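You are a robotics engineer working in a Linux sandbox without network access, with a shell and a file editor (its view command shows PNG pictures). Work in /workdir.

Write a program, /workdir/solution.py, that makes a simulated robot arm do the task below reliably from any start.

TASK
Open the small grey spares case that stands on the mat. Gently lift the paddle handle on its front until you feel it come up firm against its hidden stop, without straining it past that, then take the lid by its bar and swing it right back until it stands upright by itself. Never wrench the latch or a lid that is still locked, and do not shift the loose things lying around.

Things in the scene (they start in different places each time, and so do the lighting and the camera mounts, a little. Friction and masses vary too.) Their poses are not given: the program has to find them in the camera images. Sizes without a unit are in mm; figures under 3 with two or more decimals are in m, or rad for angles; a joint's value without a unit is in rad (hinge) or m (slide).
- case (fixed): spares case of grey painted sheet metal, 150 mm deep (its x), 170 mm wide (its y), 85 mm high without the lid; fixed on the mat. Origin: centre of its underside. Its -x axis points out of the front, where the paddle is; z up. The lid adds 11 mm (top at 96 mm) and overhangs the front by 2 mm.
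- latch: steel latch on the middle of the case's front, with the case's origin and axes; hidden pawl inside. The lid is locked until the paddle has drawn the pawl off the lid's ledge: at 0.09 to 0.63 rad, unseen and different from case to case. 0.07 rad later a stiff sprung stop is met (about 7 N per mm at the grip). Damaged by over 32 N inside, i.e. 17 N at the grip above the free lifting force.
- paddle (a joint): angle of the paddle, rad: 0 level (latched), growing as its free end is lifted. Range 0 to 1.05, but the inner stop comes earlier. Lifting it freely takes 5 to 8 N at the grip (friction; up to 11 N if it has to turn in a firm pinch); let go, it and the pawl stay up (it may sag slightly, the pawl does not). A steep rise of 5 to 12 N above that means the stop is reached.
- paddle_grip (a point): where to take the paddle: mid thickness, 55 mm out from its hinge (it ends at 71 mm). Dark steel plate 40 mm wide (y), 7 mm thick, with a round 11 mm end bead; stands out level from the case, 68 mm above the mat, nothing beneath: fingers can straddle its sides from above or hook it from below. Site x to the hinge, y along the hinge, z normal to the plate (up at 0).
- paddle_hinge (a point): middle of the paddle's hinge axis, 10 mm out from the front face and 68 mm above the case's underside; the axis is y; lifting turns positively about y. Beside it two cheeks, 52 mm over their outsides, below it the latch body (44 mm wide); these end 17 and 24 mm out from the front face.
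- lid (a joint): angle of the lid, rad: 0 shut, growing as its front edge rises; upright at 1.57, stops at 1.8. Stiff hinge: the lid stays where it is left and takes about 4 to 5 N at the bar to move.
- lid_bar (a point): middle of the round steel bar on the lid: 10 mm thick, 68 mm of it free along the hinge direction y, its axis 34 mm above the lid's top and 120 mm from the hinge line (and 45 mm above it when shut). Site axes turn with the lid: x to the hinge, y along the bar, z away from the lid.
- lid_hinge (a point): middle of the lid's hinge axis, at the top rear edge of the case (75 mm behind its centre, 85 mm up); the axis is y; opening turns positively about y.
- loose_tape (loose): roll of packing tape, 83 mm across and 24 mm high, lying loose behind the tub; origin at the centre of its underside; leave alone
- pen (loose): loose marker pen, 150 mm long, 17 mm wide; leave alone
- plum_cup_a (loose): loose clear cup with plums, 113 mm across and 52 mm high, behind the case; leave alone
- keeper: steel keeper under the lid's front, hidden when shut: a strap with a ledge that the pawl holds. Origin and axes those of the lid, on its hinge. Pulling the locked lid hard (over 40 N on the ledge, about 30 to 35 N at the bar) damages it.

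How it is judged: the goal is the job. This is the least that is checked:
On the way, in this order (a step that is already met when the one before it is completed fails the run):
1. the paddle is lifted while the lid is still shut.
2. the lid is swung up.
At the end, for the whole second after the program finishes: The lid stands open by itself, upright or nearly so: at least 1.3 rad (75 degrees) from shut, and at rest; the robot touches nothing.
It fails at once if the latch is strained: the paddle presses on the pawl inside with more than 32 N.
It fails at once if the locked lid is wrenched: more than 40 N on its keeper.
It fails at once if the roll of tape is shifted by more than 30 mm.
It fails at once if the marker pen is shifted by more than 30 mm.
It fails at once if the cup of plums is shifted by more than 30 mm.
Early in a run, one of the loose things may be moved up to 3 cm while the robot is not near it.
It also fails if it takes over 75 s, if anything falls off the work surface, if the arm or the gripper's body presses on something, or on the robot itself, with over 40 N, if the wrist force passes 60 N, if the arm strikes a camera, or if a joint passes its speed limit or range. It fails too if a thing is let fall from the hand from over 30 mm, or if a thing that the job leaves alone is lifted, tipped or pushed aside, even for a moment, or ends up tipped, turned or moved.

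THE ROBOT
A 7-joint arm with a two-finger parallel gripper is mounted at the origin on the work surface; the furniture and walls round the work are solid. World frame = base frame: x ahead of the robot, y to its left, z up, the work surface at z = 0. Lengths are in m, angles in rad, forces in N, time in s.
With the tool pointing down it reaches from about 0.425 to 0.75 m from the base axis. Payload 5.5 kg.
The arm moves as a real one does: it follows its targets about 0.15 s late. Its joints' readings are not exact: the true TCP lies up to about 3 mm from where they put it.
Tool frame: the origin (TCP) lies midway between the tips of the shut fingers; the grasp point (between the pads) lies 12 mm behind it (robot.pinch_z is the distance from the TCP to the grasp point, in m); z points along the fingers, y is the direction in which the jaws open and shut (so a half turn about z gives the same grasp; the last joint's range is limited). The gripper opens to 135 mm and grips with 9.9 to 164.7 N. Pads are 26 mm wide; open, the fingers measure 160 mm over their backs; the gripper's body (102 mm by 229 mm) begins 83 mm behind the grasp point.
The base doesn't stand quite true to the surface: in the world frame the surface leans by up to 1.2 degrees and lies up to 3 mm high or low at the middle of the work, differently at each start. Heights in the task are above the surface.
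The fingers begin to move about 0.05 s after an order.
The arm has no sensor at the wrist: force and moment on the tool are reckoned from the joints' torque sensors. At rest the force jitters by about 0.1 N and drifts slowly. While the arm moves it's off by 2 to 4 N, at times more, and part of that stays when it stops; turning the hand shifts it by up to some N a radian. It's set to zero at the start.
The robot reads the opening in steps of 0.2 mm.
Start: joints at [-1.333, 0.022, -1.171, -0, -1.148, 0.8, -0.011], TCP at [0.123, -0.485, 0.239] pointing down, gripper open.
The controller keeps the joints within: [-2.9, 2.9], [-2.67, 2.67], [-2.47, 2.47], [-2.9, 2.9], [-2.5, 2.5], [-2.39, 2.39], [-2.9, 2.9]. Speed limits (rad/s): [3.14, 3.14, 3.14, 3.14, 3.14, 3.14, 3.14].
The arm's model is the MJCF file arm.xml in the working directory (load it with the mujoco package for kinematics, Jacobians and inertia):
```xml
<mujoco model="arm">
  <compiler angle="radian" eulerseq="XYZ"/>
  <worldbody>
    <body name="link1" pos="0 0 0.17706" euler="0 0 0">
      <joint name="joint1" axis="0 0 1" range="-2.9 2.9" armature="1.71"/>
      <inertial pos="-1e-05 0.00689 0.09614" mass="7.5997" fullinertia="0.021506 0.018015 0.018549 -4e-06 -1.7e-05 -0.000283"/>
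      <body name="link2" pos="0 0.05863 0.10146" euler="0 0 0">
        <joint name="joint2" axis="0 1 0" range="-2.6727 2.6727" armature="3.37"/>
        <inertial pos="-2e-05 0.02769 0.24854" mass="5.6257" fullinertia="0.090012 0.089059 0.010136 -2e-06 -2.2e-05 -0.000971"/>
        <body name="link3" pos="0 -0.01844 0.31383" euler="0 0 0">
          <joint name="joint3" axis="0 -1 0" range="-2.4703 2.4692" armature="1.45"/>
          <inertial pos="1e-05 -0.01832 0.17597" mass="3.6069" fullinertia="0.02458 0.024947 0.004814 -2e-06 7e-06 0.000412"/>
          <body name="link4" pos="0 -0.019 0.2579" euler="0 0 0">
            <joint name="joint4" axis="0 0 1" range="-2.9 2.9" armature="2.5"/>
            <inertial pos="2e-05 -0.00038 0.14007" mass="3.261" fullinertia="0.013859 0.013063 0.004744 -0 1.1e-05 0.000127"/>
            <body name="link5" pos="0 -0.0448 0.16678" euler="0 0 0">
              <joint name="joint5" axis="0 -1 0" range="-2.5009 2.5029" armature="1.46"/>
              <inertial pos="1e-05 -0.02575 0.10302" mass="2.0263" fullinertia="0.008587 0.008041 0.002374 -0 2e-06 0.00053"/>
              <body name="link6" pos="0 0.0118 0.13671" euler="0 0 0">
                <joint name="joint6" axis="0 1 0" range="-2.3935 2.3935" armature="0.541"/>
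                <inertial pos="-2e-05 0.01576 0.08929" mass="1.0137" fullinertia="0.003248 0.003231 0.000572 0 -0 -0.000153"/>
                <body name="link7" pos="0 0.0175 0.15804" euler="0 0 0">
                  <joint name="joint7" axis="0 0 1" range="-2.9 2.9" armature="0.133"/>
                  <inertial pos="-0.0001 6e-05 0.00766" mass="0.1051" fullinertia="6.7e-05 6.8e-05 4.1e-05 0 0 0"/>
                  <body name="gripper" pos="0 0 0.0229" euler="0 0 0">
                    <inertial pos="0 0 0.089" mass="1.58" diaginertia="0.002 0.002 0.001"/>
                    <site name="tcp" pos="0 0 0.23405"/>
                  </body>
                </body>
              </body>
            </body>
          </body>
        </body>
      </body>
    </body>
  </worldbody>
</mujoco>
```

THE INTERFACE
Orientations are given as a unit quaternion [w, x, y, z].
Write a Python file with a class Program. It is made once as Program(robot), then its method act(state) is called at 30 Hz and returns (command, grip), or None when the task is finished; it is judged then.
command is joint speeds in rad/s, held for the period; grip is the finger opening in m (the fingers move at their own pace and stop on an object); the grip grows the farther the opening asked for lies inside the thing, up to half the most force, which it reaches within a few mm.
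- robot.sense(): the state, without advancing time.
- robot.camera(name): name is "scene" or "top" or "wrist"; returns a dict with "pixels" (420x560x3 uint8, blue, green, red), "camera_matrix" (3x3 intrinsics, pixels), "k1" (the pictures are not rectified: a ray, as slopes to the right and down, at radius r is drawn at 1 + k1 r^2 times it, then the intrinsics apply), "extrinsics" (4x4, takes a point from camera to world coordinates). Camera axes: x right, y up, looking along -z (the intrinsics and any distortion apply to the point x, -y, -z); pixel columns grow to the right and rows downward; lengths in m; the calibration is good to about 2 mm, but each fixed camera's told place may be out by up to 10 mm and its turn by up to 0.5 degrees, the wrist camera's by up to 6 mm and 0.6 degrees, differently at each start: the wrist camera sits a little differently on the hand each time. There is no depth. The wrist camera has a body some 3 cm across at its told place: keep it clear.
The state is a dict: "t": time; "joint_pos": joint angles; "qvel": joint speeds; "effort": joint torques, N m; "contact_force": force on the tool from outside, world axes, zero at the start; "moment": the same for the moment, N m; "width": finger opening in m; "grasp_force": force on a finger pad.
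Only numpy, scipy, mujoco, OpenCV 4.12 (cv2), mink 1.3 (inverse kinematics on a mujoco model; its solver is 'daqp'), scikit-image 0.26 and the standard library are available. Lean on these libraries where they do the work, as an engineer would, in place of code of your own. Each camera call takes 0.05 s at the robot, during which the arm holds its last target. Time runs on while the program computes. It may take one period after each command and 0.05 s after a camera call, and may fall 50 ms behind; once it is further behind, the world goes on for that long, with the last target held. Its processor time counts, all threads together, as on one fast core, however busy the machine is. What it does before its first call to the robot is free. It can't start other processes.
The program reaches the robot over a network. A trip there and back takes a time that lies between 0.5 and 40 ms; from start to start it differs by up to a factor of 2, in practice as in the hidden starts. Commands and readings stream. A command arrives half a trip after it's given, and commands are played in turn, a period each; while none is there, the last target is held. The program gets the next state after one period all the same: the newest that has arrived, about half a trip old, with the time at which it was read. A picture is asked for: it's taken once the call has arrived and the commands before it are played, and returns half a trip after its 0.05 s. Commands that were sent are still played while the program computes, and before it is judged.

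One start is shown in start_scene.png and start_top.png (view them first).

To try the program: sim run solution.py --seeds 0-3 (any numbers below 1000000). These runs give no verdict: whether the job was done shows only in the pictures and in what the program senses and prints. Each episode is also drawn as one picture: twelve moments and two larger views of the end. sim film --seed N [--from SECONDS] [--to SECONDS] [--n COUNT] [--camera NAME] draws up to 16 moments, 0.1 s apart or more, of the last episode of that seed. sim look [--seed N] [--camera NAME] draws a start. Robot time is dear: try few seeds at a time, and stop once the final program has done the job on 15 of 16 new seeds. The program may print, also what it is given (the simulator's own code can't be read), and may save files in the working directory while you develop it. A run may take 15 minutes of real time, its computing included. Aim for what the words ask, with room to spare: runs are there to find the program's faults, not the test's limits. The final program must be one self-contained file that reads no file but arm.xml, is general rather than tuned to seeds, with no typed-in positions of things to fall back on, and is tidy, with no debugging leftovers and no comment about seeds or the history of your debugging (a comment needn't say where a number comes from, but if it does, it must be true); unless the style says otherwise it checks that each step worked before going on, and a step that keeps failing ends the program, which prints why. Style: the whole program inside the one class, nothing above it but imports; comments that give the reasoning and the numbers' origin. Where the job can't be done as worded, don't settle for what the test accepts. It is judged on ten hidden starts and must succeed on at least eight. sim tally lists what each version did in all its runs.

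View /workdir/start_scene.png

View /workdir/start_top.png

```bash
cd /workdir; ls -la; sim --help; sim run --help; sim look --help; sim film --help; nproc; cat arm.xml | head -5
```

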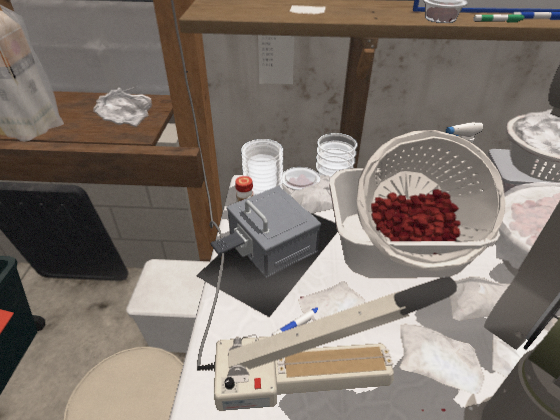

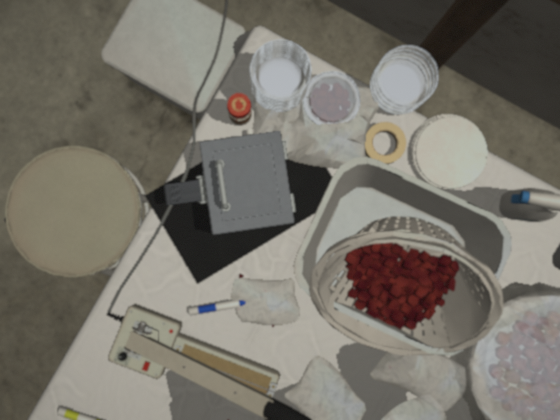

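```text
total 668
drwxr-xr-x  3 agent agent   4096 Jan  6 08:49 .
drwxr-xr-x 23 root  root    4096 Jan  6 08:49 ..
-rw-r--r--  1 agent agent   2418 Jan  1  1970 arm.xml
drwxr-xr-x  2 agent agent   4096 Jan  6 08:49 pics
-rw-r--r--  1 agent agent 379554 Jan  1  1970 start_scene.png
-rw-r--r--  1 agent agent 284830 Jan  1  1970 start_top.png
usage: sim [-h] {run,look,film,tally} ...

positional arguments:
  {run,look,film,tally}

options:
  -h, --help            show this help message and exit
usage: sim run [-h] [--seeds SEEDS] [--film] program

positional arguments:
  program

options:
  -h, --help     show this help message and exit
  --seeds SEEDS
  --film
usage: sim look [-h] [--seed SEED] [--camera CAMERA]

options:
  -h, --help       show this help message and exit
  --seed SEED
  --camera CAMERA
usage: sim film [-h] [--seed SEED] [--from START] [--to STOP] [--n N]
                [--camera CAMERA]

options:
  -h, --help       show this help message and exit
  --seed SEED
  --from START
  --to STOP
  --n N
  --camera CAMERA
4
<mujoco model="arm">
  <compiler angle="radian" eulerseq="XYZ"/>
  <worldbody>
    <body name="link1" pos="0 0 0.17706" euler="0 0 0">
      <joint name="joint1" axis="0 0 1" range="-2.9 2.9" armature="1.71"/>
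```

```bash
cd /workdir; for s in 0 1 2; do for c in scene top wrist; do sim look --seed $s --camera $c; done; done; ls pics; sim tally
```

```text
picture: /workdir/pics/look_1.png
picture: /workdir/pics/look_2.png
picture: /workdir/pics/look_3.png
picture: /workdir/pics/look_4.png
picture: /workdir/pics/look_5.png
picture: /workdir/pics/look_6.png
picture: /workdir/pics/look_7.png
picture: /workdir/pics/look_8.png
picture: /workdir/pics/look_9.png
look_1.png
look_2.png
look_3.png
look_4.png
look_5.png
look_6.png
look_7.png
look_8.png
look_9.png
no runs yet
```

```bash
cd /workdir; python -c "
import cv2,numpy as np
im=[cv2.imread(f'pics/look_{i}.png') for i in range(1,10)]
print([i.shape for i in im])
cv2.imwrite('m.png',np.vstack([np.hstack(im[i*3:i*3+3]) for i in range(3)]))"
```

View /workdir/m.png

```text
[(420, 560, 3), (420, 560, 3), (420, 560, 3), (420, 560, 3), (420, 560, 3), (420, 560, 3), (420, 560, 3), (420, 560, 3), (420, 560, 3)]
```

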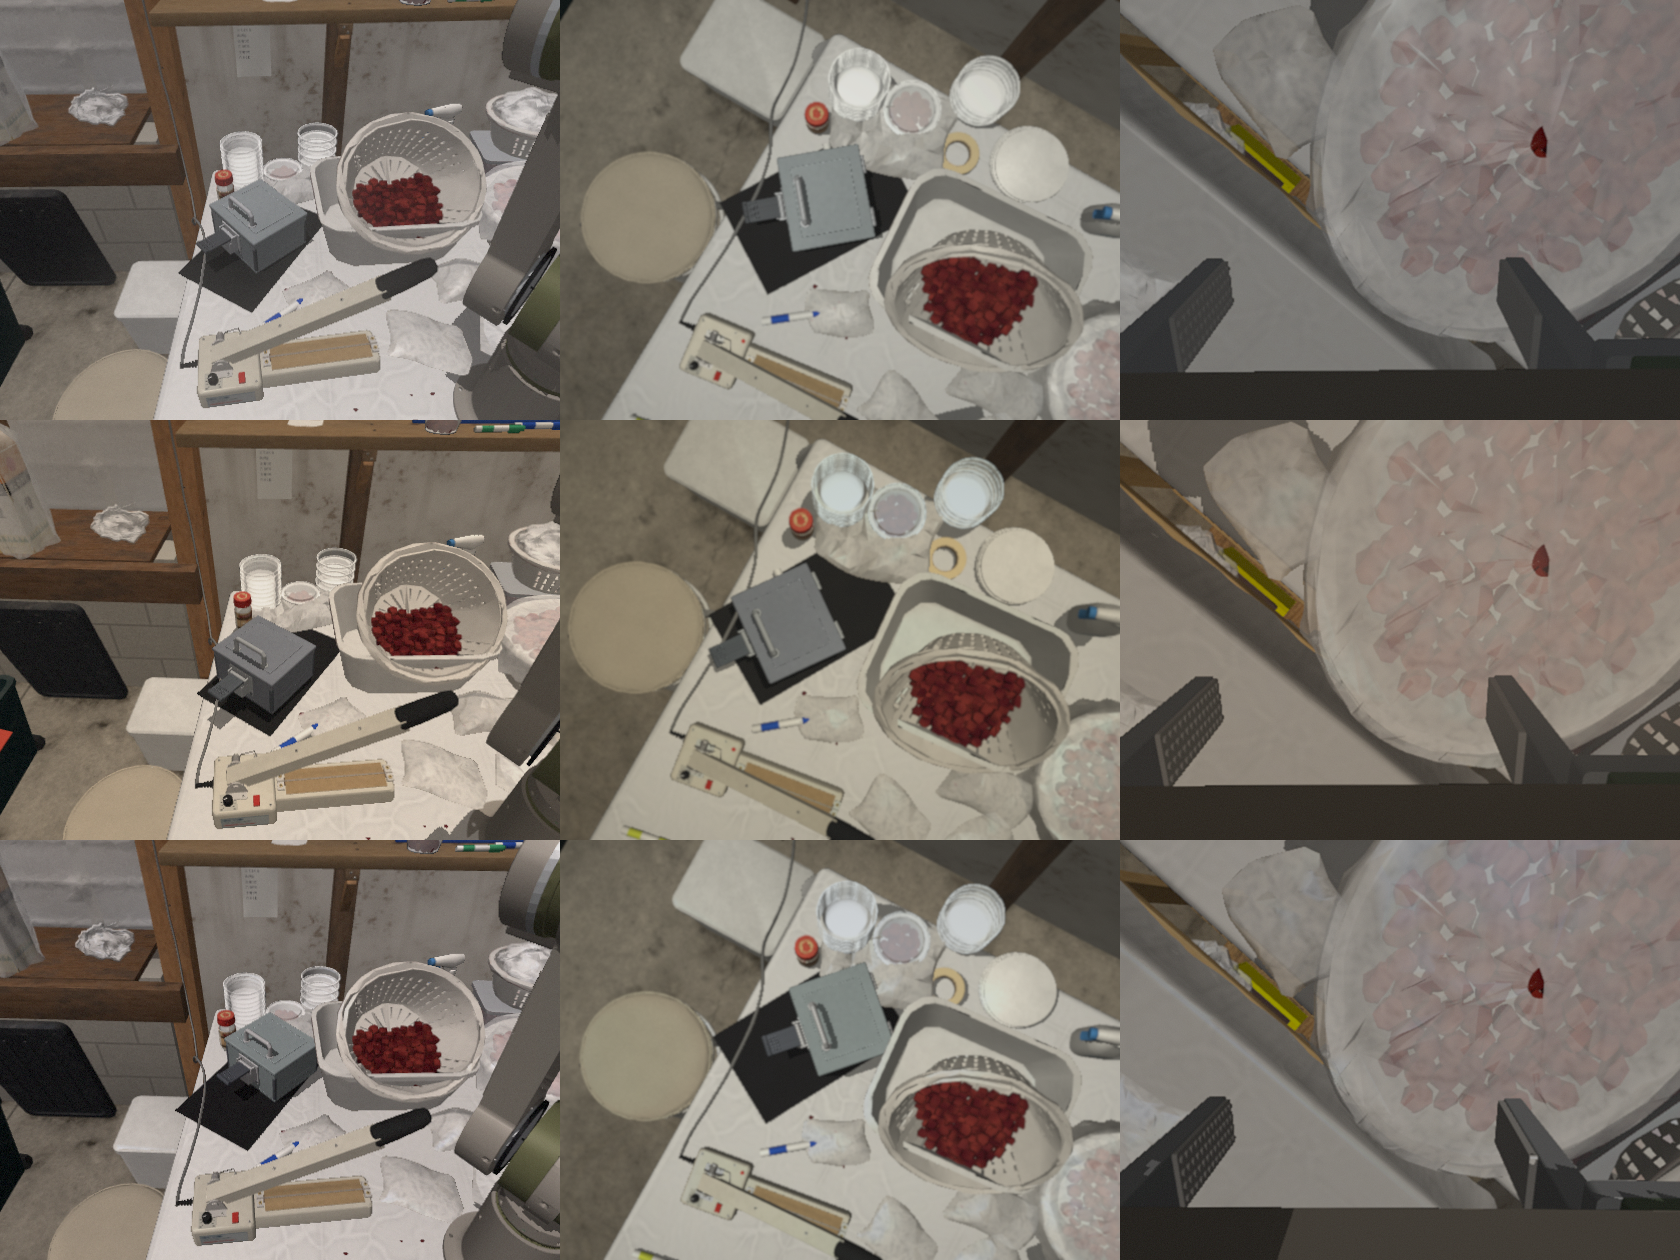

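```bash
cd /workdir; mkdir -p data; cat > probe.py <<'E'
import numpy as np, pickle, os, time
class Program:
    def __init__(s, robot):
        s.r=robot
        print([a for a in dir(robot) if not a.startswith('_')], robot.pinch_z)
    def act(s, st):
        d={n:s.r.camera(n) for n in ('scene','top','wrist')}
        d['st']=st
        np.set_printoptions(precision=4,suppress=True)
        print(st)
        for n in ('scene','top','wrist'): print(n,{k:v for k,v in d[n].items() if k!='pixels'})
        pickle.dump(d,open('data/p_%d.pkl'%time.time_ns(),'wb'))
        return None
E
time sim run probe.py --seeds 0-1; ls data pics
```

```text
seed 0: ran (1.5 s)
  peaks (forces smoothed over 0.04 s; joint_speed as a share of its limit): {'wrist_N': 0.03, 'joint_speed': 0.0}
  printed:
    ['MotionError', 'camera', 'pinch_z', 'sense'] 0.0115
    {'t': 0.0, 'joint_pos': array([-1.3334,  0.023 , -1.1716,  0.0001, -1.1482,  0.8002, -0.0114]), 'qvel': array([-0.0014, -0.0006, -0.0011, -0.0001,  0.0003,  0.0017,  0.0003]), 'effort': array([ -0.188 , -39.6498,  39.5974,  -2.2115,   4.1681,  -0.0609,
             0.0448]), 'contact_force': array([0., 0., 0.]), 'moment': array([-0.0037, -0.0024, -0.0056]), 'grasp_force': 0.0, 'width': 0.135096}
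    scene {'camera_matrix': array([[412.436 ,   0.    , 282.5872],
           [  0.    , 412.436 , 209.7908],
           [  0.    ,   0.    ,   1.    ]]), 'k1': 0.017251681655385088, 'extrinsics': array([[-0.4965,  0.5612, -0.6622, -0.0903],
           [-0.8674, -0.3498,  0.354 ,  0.4477],
           [-0.033 ,  0.7501,  0.6605,  0.7236],
           [ 0.    ,  0.    ,  0.    ,  1.    ]])}
    top {'camera_matrix': array([[716.5949,   0.    , 274.3261],
           [  0.    , 716.5949, 204.4691],
           [  0.    ,   0.    ,   1.    ]]), 'k1': 0.10461687061670621, 'extrinsics': array([[-0.0002,  0.9978, -0.0662,  0.4797],
           [-1.    , -0.0008, -0.0098,  0.1368],
           [-0.0098,  0.0662,  0.9978,  1.4201],
           [ 0.    ,  0.    ,  0.    ,  1.    ]])}
    wrist {'camera_matrix': array([[413.7074,   0.    , 274.397 ],
           [  0.    , 413.7074, 209.546 ],
           [  0.    ,   0.    ,   1.    ]]), 'k1': 0.017304926811467315, 'extrinsics': array([[ 0.9693, -0.235 , -0.0728,  0.1156],
           [ 0.246 ,  0.9263,  0.2855, -0.3905],
           [ 0.0003, -0.2947,  0.9556,  0.4313],
           [ 0.    ,  0.    ,  0.    ,  1.    ]])}
seed 1: ran (1.51 s)
  peaks (forces smoothed over 0.04 s; joint_speed as a share of its limit): {'wrist_N': 0.04, 'joint_speed': 0.0}
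  printed:
    ['MotionError', 'camera', 'pinch_z', 'sense'] 0.0115
    {'t': 0.0, 'joint_pos': array([-1.3334,  0.023 , -1.1716,  0.0001, -1.1481,  0.8002, -0.0114]), 'qvel': array([-0.0013, -0.0001,  0.0014,  0.0012,  0.0005,  0.0006,  0.0005]), 'effort': array([  0.6307, -52.2329,  47.1486,  -1.9186,   4.1364,   0.0028,
             0.0436]), 'contact_force': array([0., 0., 0.]), 'moment': array([ 0.0055, -0.0126,  0.0037]), 'grasp_force': 0.0, 'width': 0.135096}
    scene {'camera_matrix': array([[412.436 ,   0.    , 282.5872],
           [  0.    , 412.436 , 209.7908],
           [  0.    ,   0.    ,   1.    ]]), 'k1': 0.017251681655385088, 'extrinsics': array([[-0.4529,  0.5897, -0.6686, -0.0607],
           [-0.8915, -0.298 ,  0.3411,  0.476 ],
           [ 0.0019,  0.7506,  0.6608,  0.7258],
           [ 0.    ,  0.    ,  0.    ,  1.    ]])}
    top {'camera_matrix': array([[716.5949,   0.    , 274.3261],
           [  0.    , 716.5949, 204.4691],
           [  0.    ,   0.    ,   1.    ]]), 'k1': 0.10461687061670621, 'extrinsics': array([[-0.0191,  0.9995, -0.0257,  0.4974],
           [-0.9998, -0.019 ,  0.0051,  0.145 ],
           [ 0.0046,  0.0258,  0.9997,  1.4107],
           [ 0.    ,  0.    ,  0.    ,  1.    ]])}
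    wrist {'camera_matrix': array([[413.7074,   0.    , 274.397 ],
           [  0.    , 413.7074, 209.546 ],
           [  0.    ,   0.    ,   1.    ]]), 'k1': 0.017304926811467315, 'extrinsics': array([[ 0.9693, -0.235 , -0.0727,  0.1155],
           [ 0.246 ,  0.9263,  0.2856, -0.3905],
           [ 0.0003, -0.2947,  0.9556,  0.4313],
           [ 0.    ,  0.    ,  0.    ,  1.    ]])}
2 run
data:
p_1799225491217879989.pkl
p_1799225491240612626.pkl

pics:
look_1.png
look_2.png
look_3.png
look_4.png
look_5.png
look_6.png
look_7.png
look_8.png
look_9.png

real	0m2.890s
user	0m0.023s
sys	0m0.003s
```

```bash
cd /workdir; cat > u.py <<'E'
import numpy as np, pickle, glob, cv2, mujoco
np.set_printoptions(precision=4,suppress=True,linewidth=160)
m=mujoco.MjModel.from_xml_path('arm.xml'); d=mujoco.MjData(m)
def fk(q):
    d.qpos[:]=q; mujoco.mj_kinematics(m,d); T=np.eye(4); T[:3,:3]=d.site_xmat[0].reshape(3,3); T[:3,3]=d.site_xpos[0]; return T
def ray(c,uv):
    K=c['camera_matrix']; p=(np.array(uv,float)-K[:2,2])/K[0,0]; x=p.copy()
    for i in range(8): x=p/(1+c['k1']*x@x)
    E=c['extrinsics']; v=E[:3,:3]@[x[0],-x[1],-1]; return E[:3,3],v/np.linalg.norm(v)
def tri(*a):
    A=np.zeros((3,3));b=np.zeros(3);R=[ray(c,uv) for c,uv in a]
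    for o,v in R: P=np.eye(3)-np.outer(v,v);A+=P;b+=P@o
    x=np.linalg.solve(A,b); return x,[np.linalg.norm(np.cross(x-o,v)).round(4) for o,v in R]
def onz(c,uv,z):
    o,v=ray(c,uv); return o+v*(z-o[2])/v[2]
def proj(c,P):
    E=c['extrinsics'];p=(np.atleast_2d(P)-E[:3,3])@E[:3,:3]; x=np.c_[p[:,0],-p[:,1]]/-p[:,2:]
    x=x*(1+c['k1']*(x**2).sum(1,keepdims=True)); K=c['camera_matrix']; return x*K[0,0]+K[:2,2]
E
python -c "
from u import *
f=sorted(glob.glob('data/p_*'))
for g in f:
  D=pickle.load(open(g,'rb')); print(g,D['scene']['extrinsics'][:3,3])
  if D['scene']['extrinsics'][0,3]<-.08: break
T=fk(D['st']['joint_pos']);print(T);print(np.linalg.inv(T)@D['wrist']['extrinsics']); print(d.xpos)
for n in ('scene','top'):
  cv2.imwrite(n+'.png',cv2.resize(D[n]['pixels'],None,fx=3,fy=3,interpolation=cv2.INTER_CUBIC))
pickle.dump(D,open('data/s0.pkl','wb'))
"
```

View /workdir/scene.png

View /workdir/top.png

```text
data/p_1799225491217879989.pkl [-0.0607  0.476   0.7258]
data/p_1799225491240612626.pkl [-0.0903  0.4477  0.7236]
[[-0.2463  0.9692 -0.0002  0.1231]
 [ 0.9692  0.2463  0.0013 -0.4842]
 [ 0.0013  0.0001 -1.      0.238 ]
 [ 0.      0.      0.      1.    ]]
[[-0.0003  0.9552  0.2959  0.093 ]
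 [ 1.      0.0003 -0.0001  0.0158]
 [-0.0002  0.2959 -0.9552 -0.1932]
 [ 0.      0.      0.      1.    ]]
[[ 0.      0.      0.    ]
 [ 0.      0.      0.1771]
 [ 0.057   0.0138  0.2785]
 [ 0.0408  0.0024  0.5923]
 [ 0.0787 -0.2352  0.687 ]
 [ 0.0716 -0.3965  0.7483]
 [ 0.1062 -0.4889  0.653 ]
 [ 0.1231 -0.4846  0.4949]
 [ 0.1231 -0.4845  0.472 ]]
```

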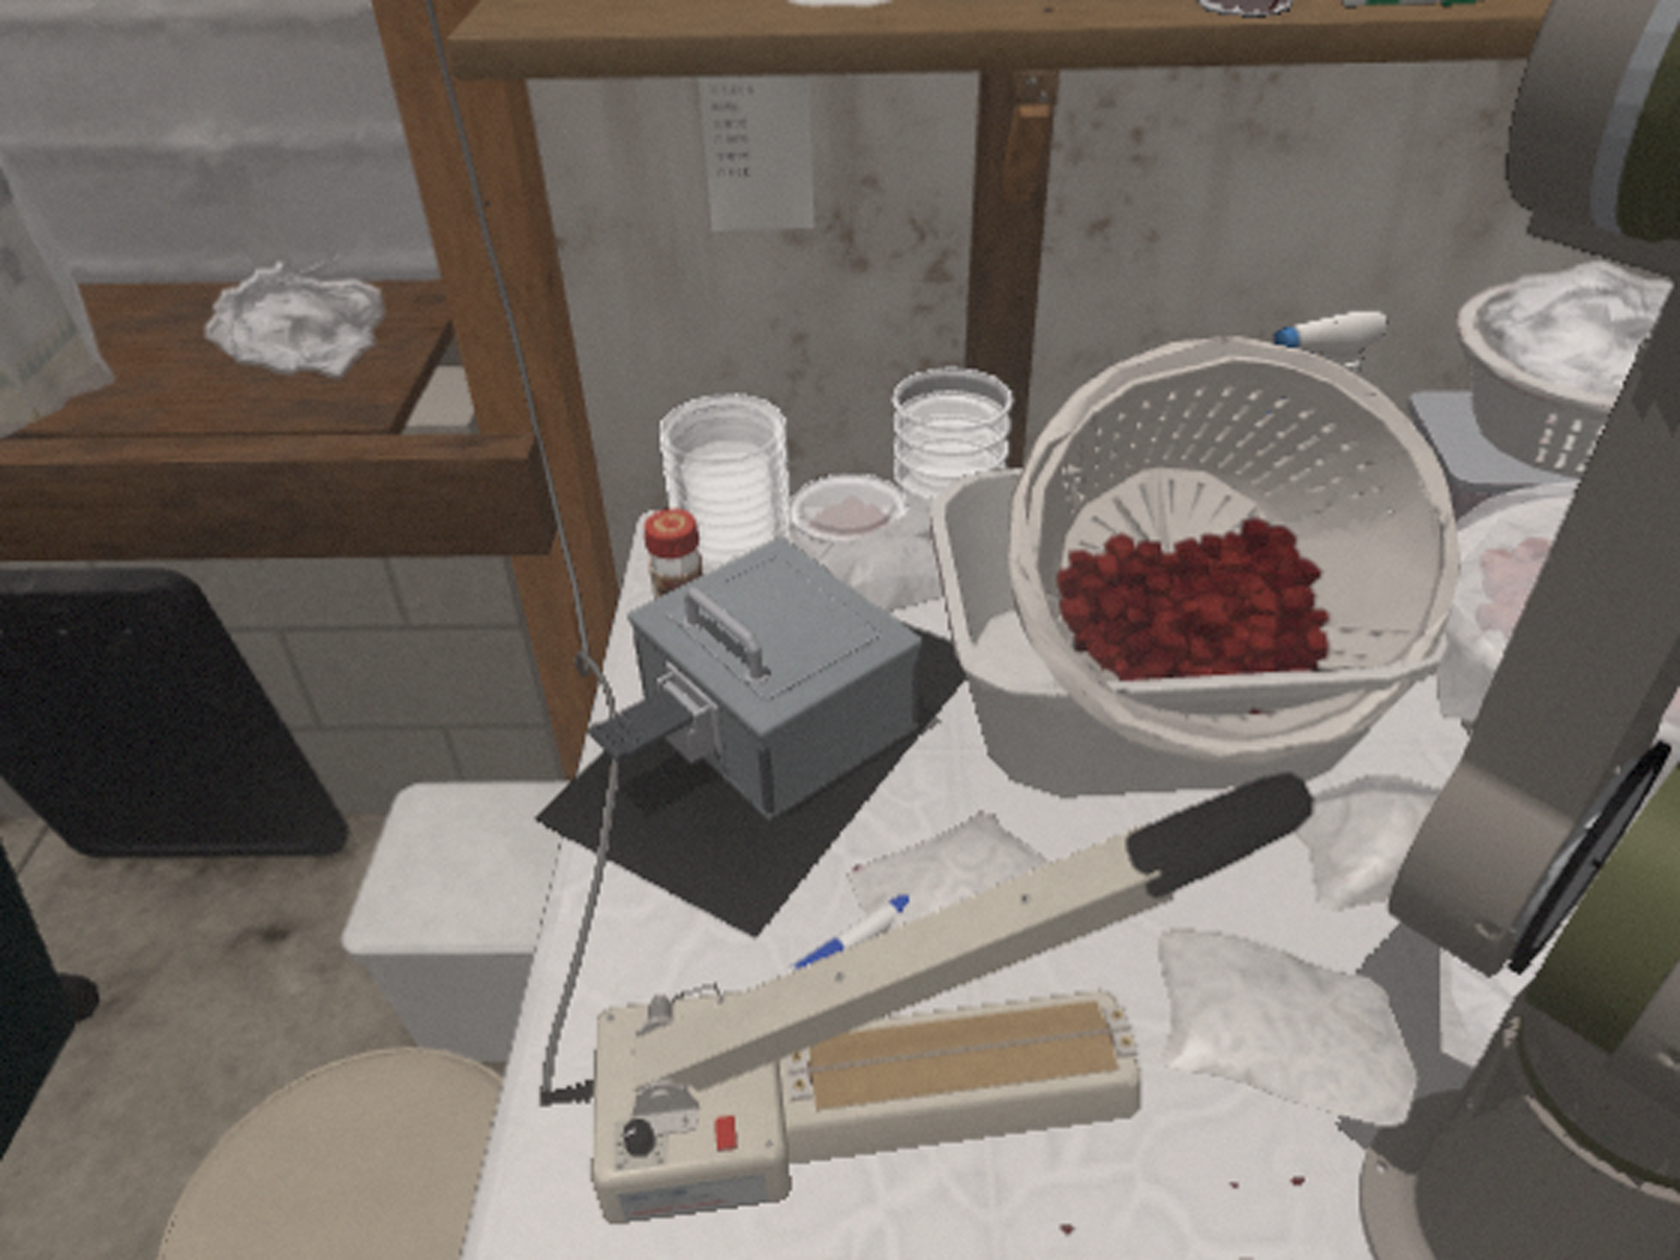

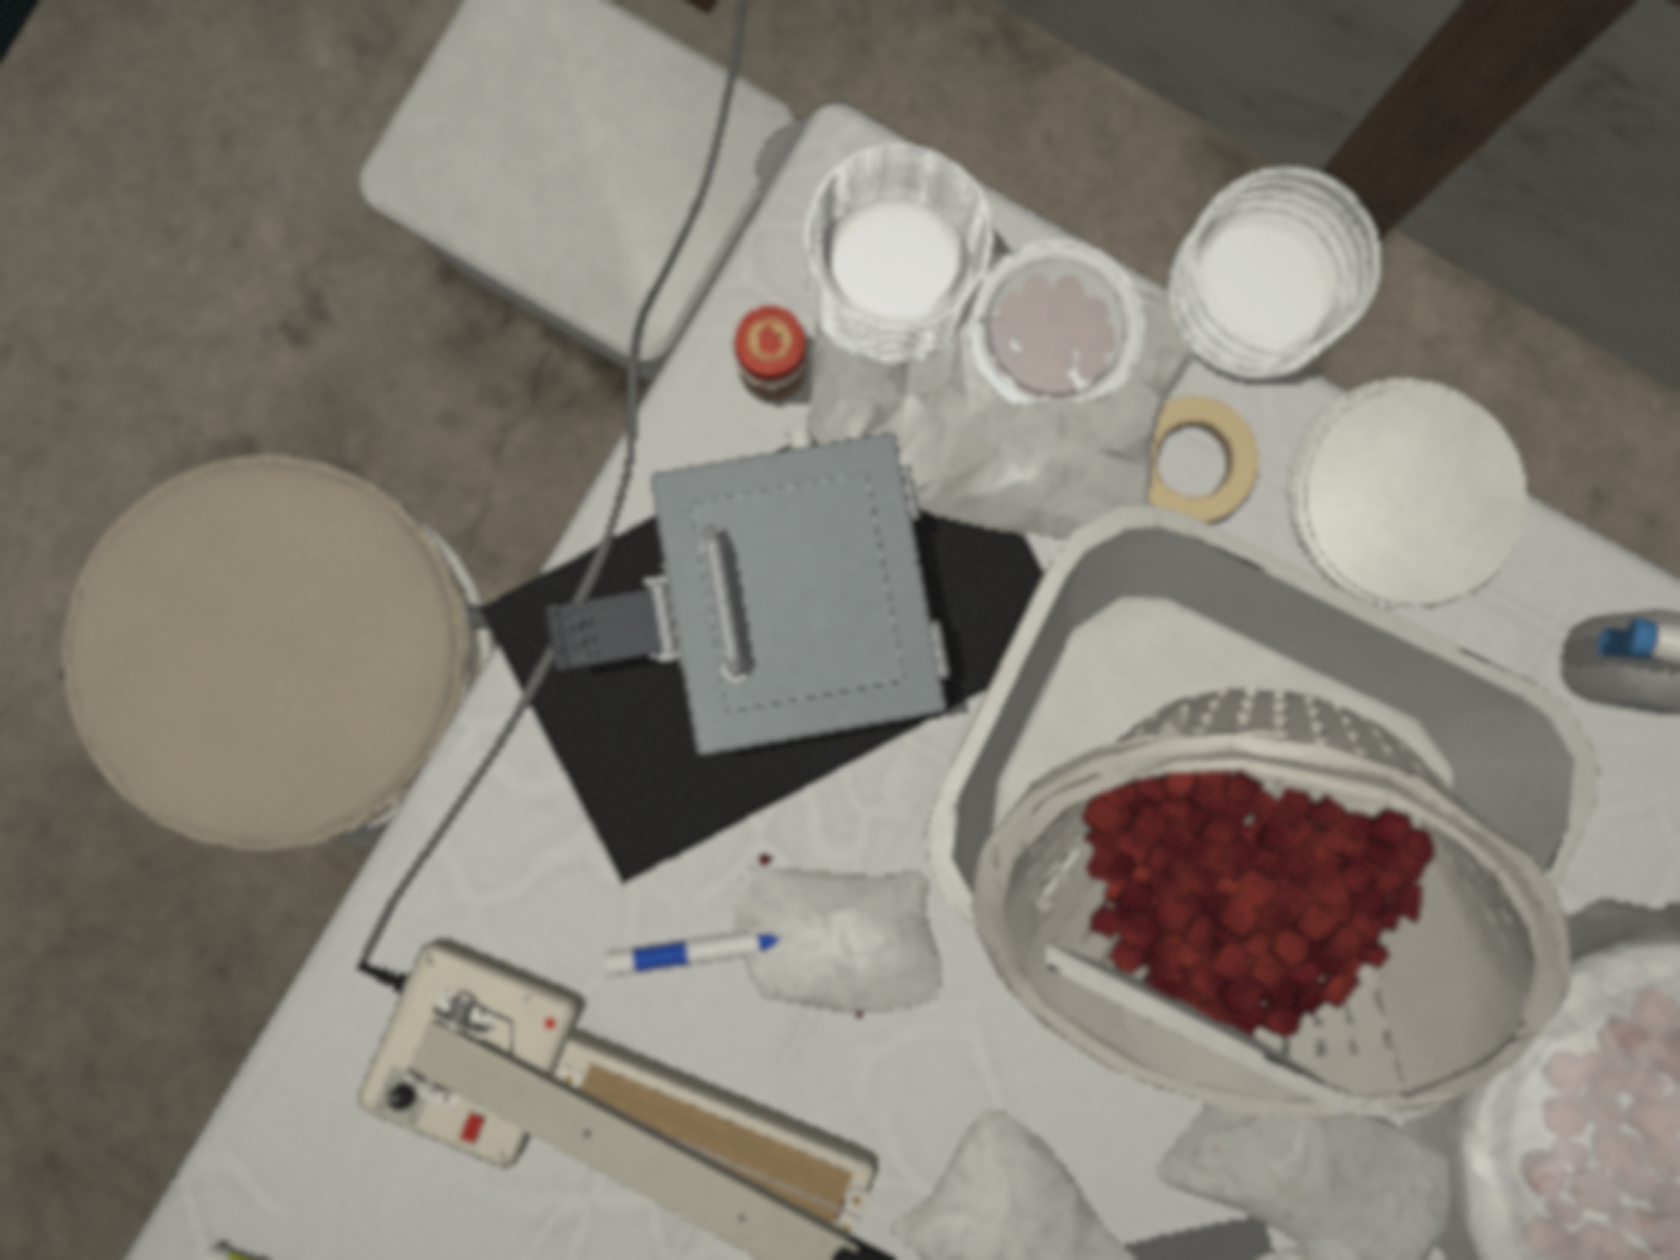

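```bash
cd /workdir; python -c "
from u import *
D=pickle.load(open('data/s0.pkl','rb'));S,T=D['scene'],D['top']
f=lambda p:(np.array(p)-1)/3
for n,a,b in [('lidFL',(630,612),(655,475)),('lidFR',(765,722),(700,755)),('lidRR',(920,637),(945,708)),('lidRL',(782,537),(893,433)),('jar',(671,522),(770,340)),('cups1',(724,425),(898,235)),('cups2',(952,395),(1288,255)),('knot',(583,660),(645,310)),('plug',(546,1098),(363,965)),('tub',(1105,682),(1050,955)),('blue',(1285,337),(1630,637))]:
  print(n,*tri((S,f(a)),(T,f(b))))
# colander rim: top rays against scene rim polyline
rim=np.array([(1010,540),(1030,450),(1090,385),(1160,348),(1230,338),(1310,355),(1390,405),(1440,480),(1458,560),(1440,650),(1390,710),(1320,748),(1240,757),(1160,740),(1080,690),(1025,620),(1010,540)])
rim=np.vstack([np.linspace(a,b,30) for a,b in zip(rim,rim[1:])])
for b in [(972,905),(1000,830),(1060,775),(1150,740),(1250,735),(1350,760),(1470,820),(1560,920)]:
  zs=np.arange(0,.5,.003);P=np.array([onz(T,f(b),z) for z in zs]);uv=proj(S,P);e=np.linalg.norm(uv[:,None]-f(rim)[None],axis=2).min(1)
  print(b,[P[i] for i in range(1,len(e)-1) if e[i]<min(e[i-1],e[i+1],3)])
for b in [(1120,510),(1040,580),(935,830)]: print('tub',onz(T,f(b),.13))
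for a in [(455,45),(1000,40),(1500,25)]:
  print([onz(S,f(a),z) for z in (.5,.55,.6)])
print(onz(T,f((830,105)),0),onz(T,f((1680,580)),0))
print([onz(S,f((1290,790)),z) for z in (.15,.2,.25)])
"
```

```text
lidFL [0.6526 0.2505 0.095 ] [np.float64(0.0044), np.float64(0.0044)]
lidFR [0.4784 0.22   0.1063] [np.float64(0.006), np.float64(0.006)]
lidRR [0.5076 0.0716 0.094 ] [np.float64(0.0043), np.float64(0.0043)]
lidRL [0.6784 0.1025 0.0927] [np.float64(0.005), np.float64(0.005)]
jar [0.7351 0.1786 0.1032] [np.float64(0.0049), np.float64(0.0049)]
cups1 [0.7898 0.0994 0.1435] [np.float64(0.0061), np.float64(0.0061)]
cups2 [ 0.7871 -0.1409  0.0972] [np.float64(0.0048), np.float64(0.0048)]
knot [ 0.7861  0.269  -0.0525] [np.float64(0.0064), np.float64(0.0064)]
plug [0.3453 0.4437 0.0145] [np.float64(0.0044), np.float64(0.0044)]
tub [0.3618 0.0139 0.1363] [np.float64(0.0028), np.float64(0.0028)]
blue [ 0.5422 -0.2987  0.2212] [np.float64(0.0064), np.float64(0.0064)]
(972, 905) [array([0.4   , 0.0683, 0.246 ]), array([0.4004, 0.0687, 0.252 ])]
(1000, 830) []
(1060, 775) [array([0.4695, 0.0136, 0.18  ]), array([0.4696, 0.0151, 0.195 ])]
(1150, 740) [array([ 0.4909, -0.0612,  0.015 ]), array([ 0.489 , -0.0274,  0.255 ])]
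(1250, 735) [array([ 0.4915, -0.0764,  0.279 ])]
(1350, 760) [array([ 0.4786, -0.1246,  0.294 ])]
(1470, 820) [array([ 0.4478, -0.1865,  0.288 ])]
(1560, 920) [array([ 0.3948, -0.2401,  0.258 ])]
tub [ 0.628  -0.0285  0.13  ]
tub [0.5859 0.0197 0.13  ]
tub [0.4363 0.0833 0.13  ]
[array([0.7249, 0.264 , 0.5   ]), array([0.5426, 0.3051, 0.55  ]), array([0.3603, 0.3462, 0.6   ])]
[array([ 0.54  , -0.0065,  0.5   ]), array([0.399 , 0.0951, 0.55  ]), array([0.2581, 0.1966, 0.6   ])]
[array([ 0.3908, -0.2478,  0.5   ]), array([ 0.2832, -0.0922,  0.55  ]), array([0.1756, 0.0633, 0.6   ])]
[0.9152 0.1467 0.    ] [ 0.5958 -0.4055  0.    ]
[array([ 0.2181, -0.0131,  0.15  ]), array([0.1912, 0.0271, 0.2   ]), array([0.1643, 0.0672, 0.25  ])]
```

```bash
cd /workdir; mkdir -p looks; for s in $(seq 100 139); do p=$(sim look --seed $s --camera top | awk '{print $2}'); cp $p looks/top_$s.png; done; python -c "
import cv2,numpy as np
im=[cv2.imread(f'looks/top_{i}.png')[70:330,110:400] for i in range(100,140)]
cv2.imwrite('m.png',cv2.resize(np.vstack([np.hstack(im[i*8:i*8+8]) for i in range(5)]),None,fx=.8,fy=.8,interpolation=cv2.INTER_AREA))"
```

View /workdir/m.png

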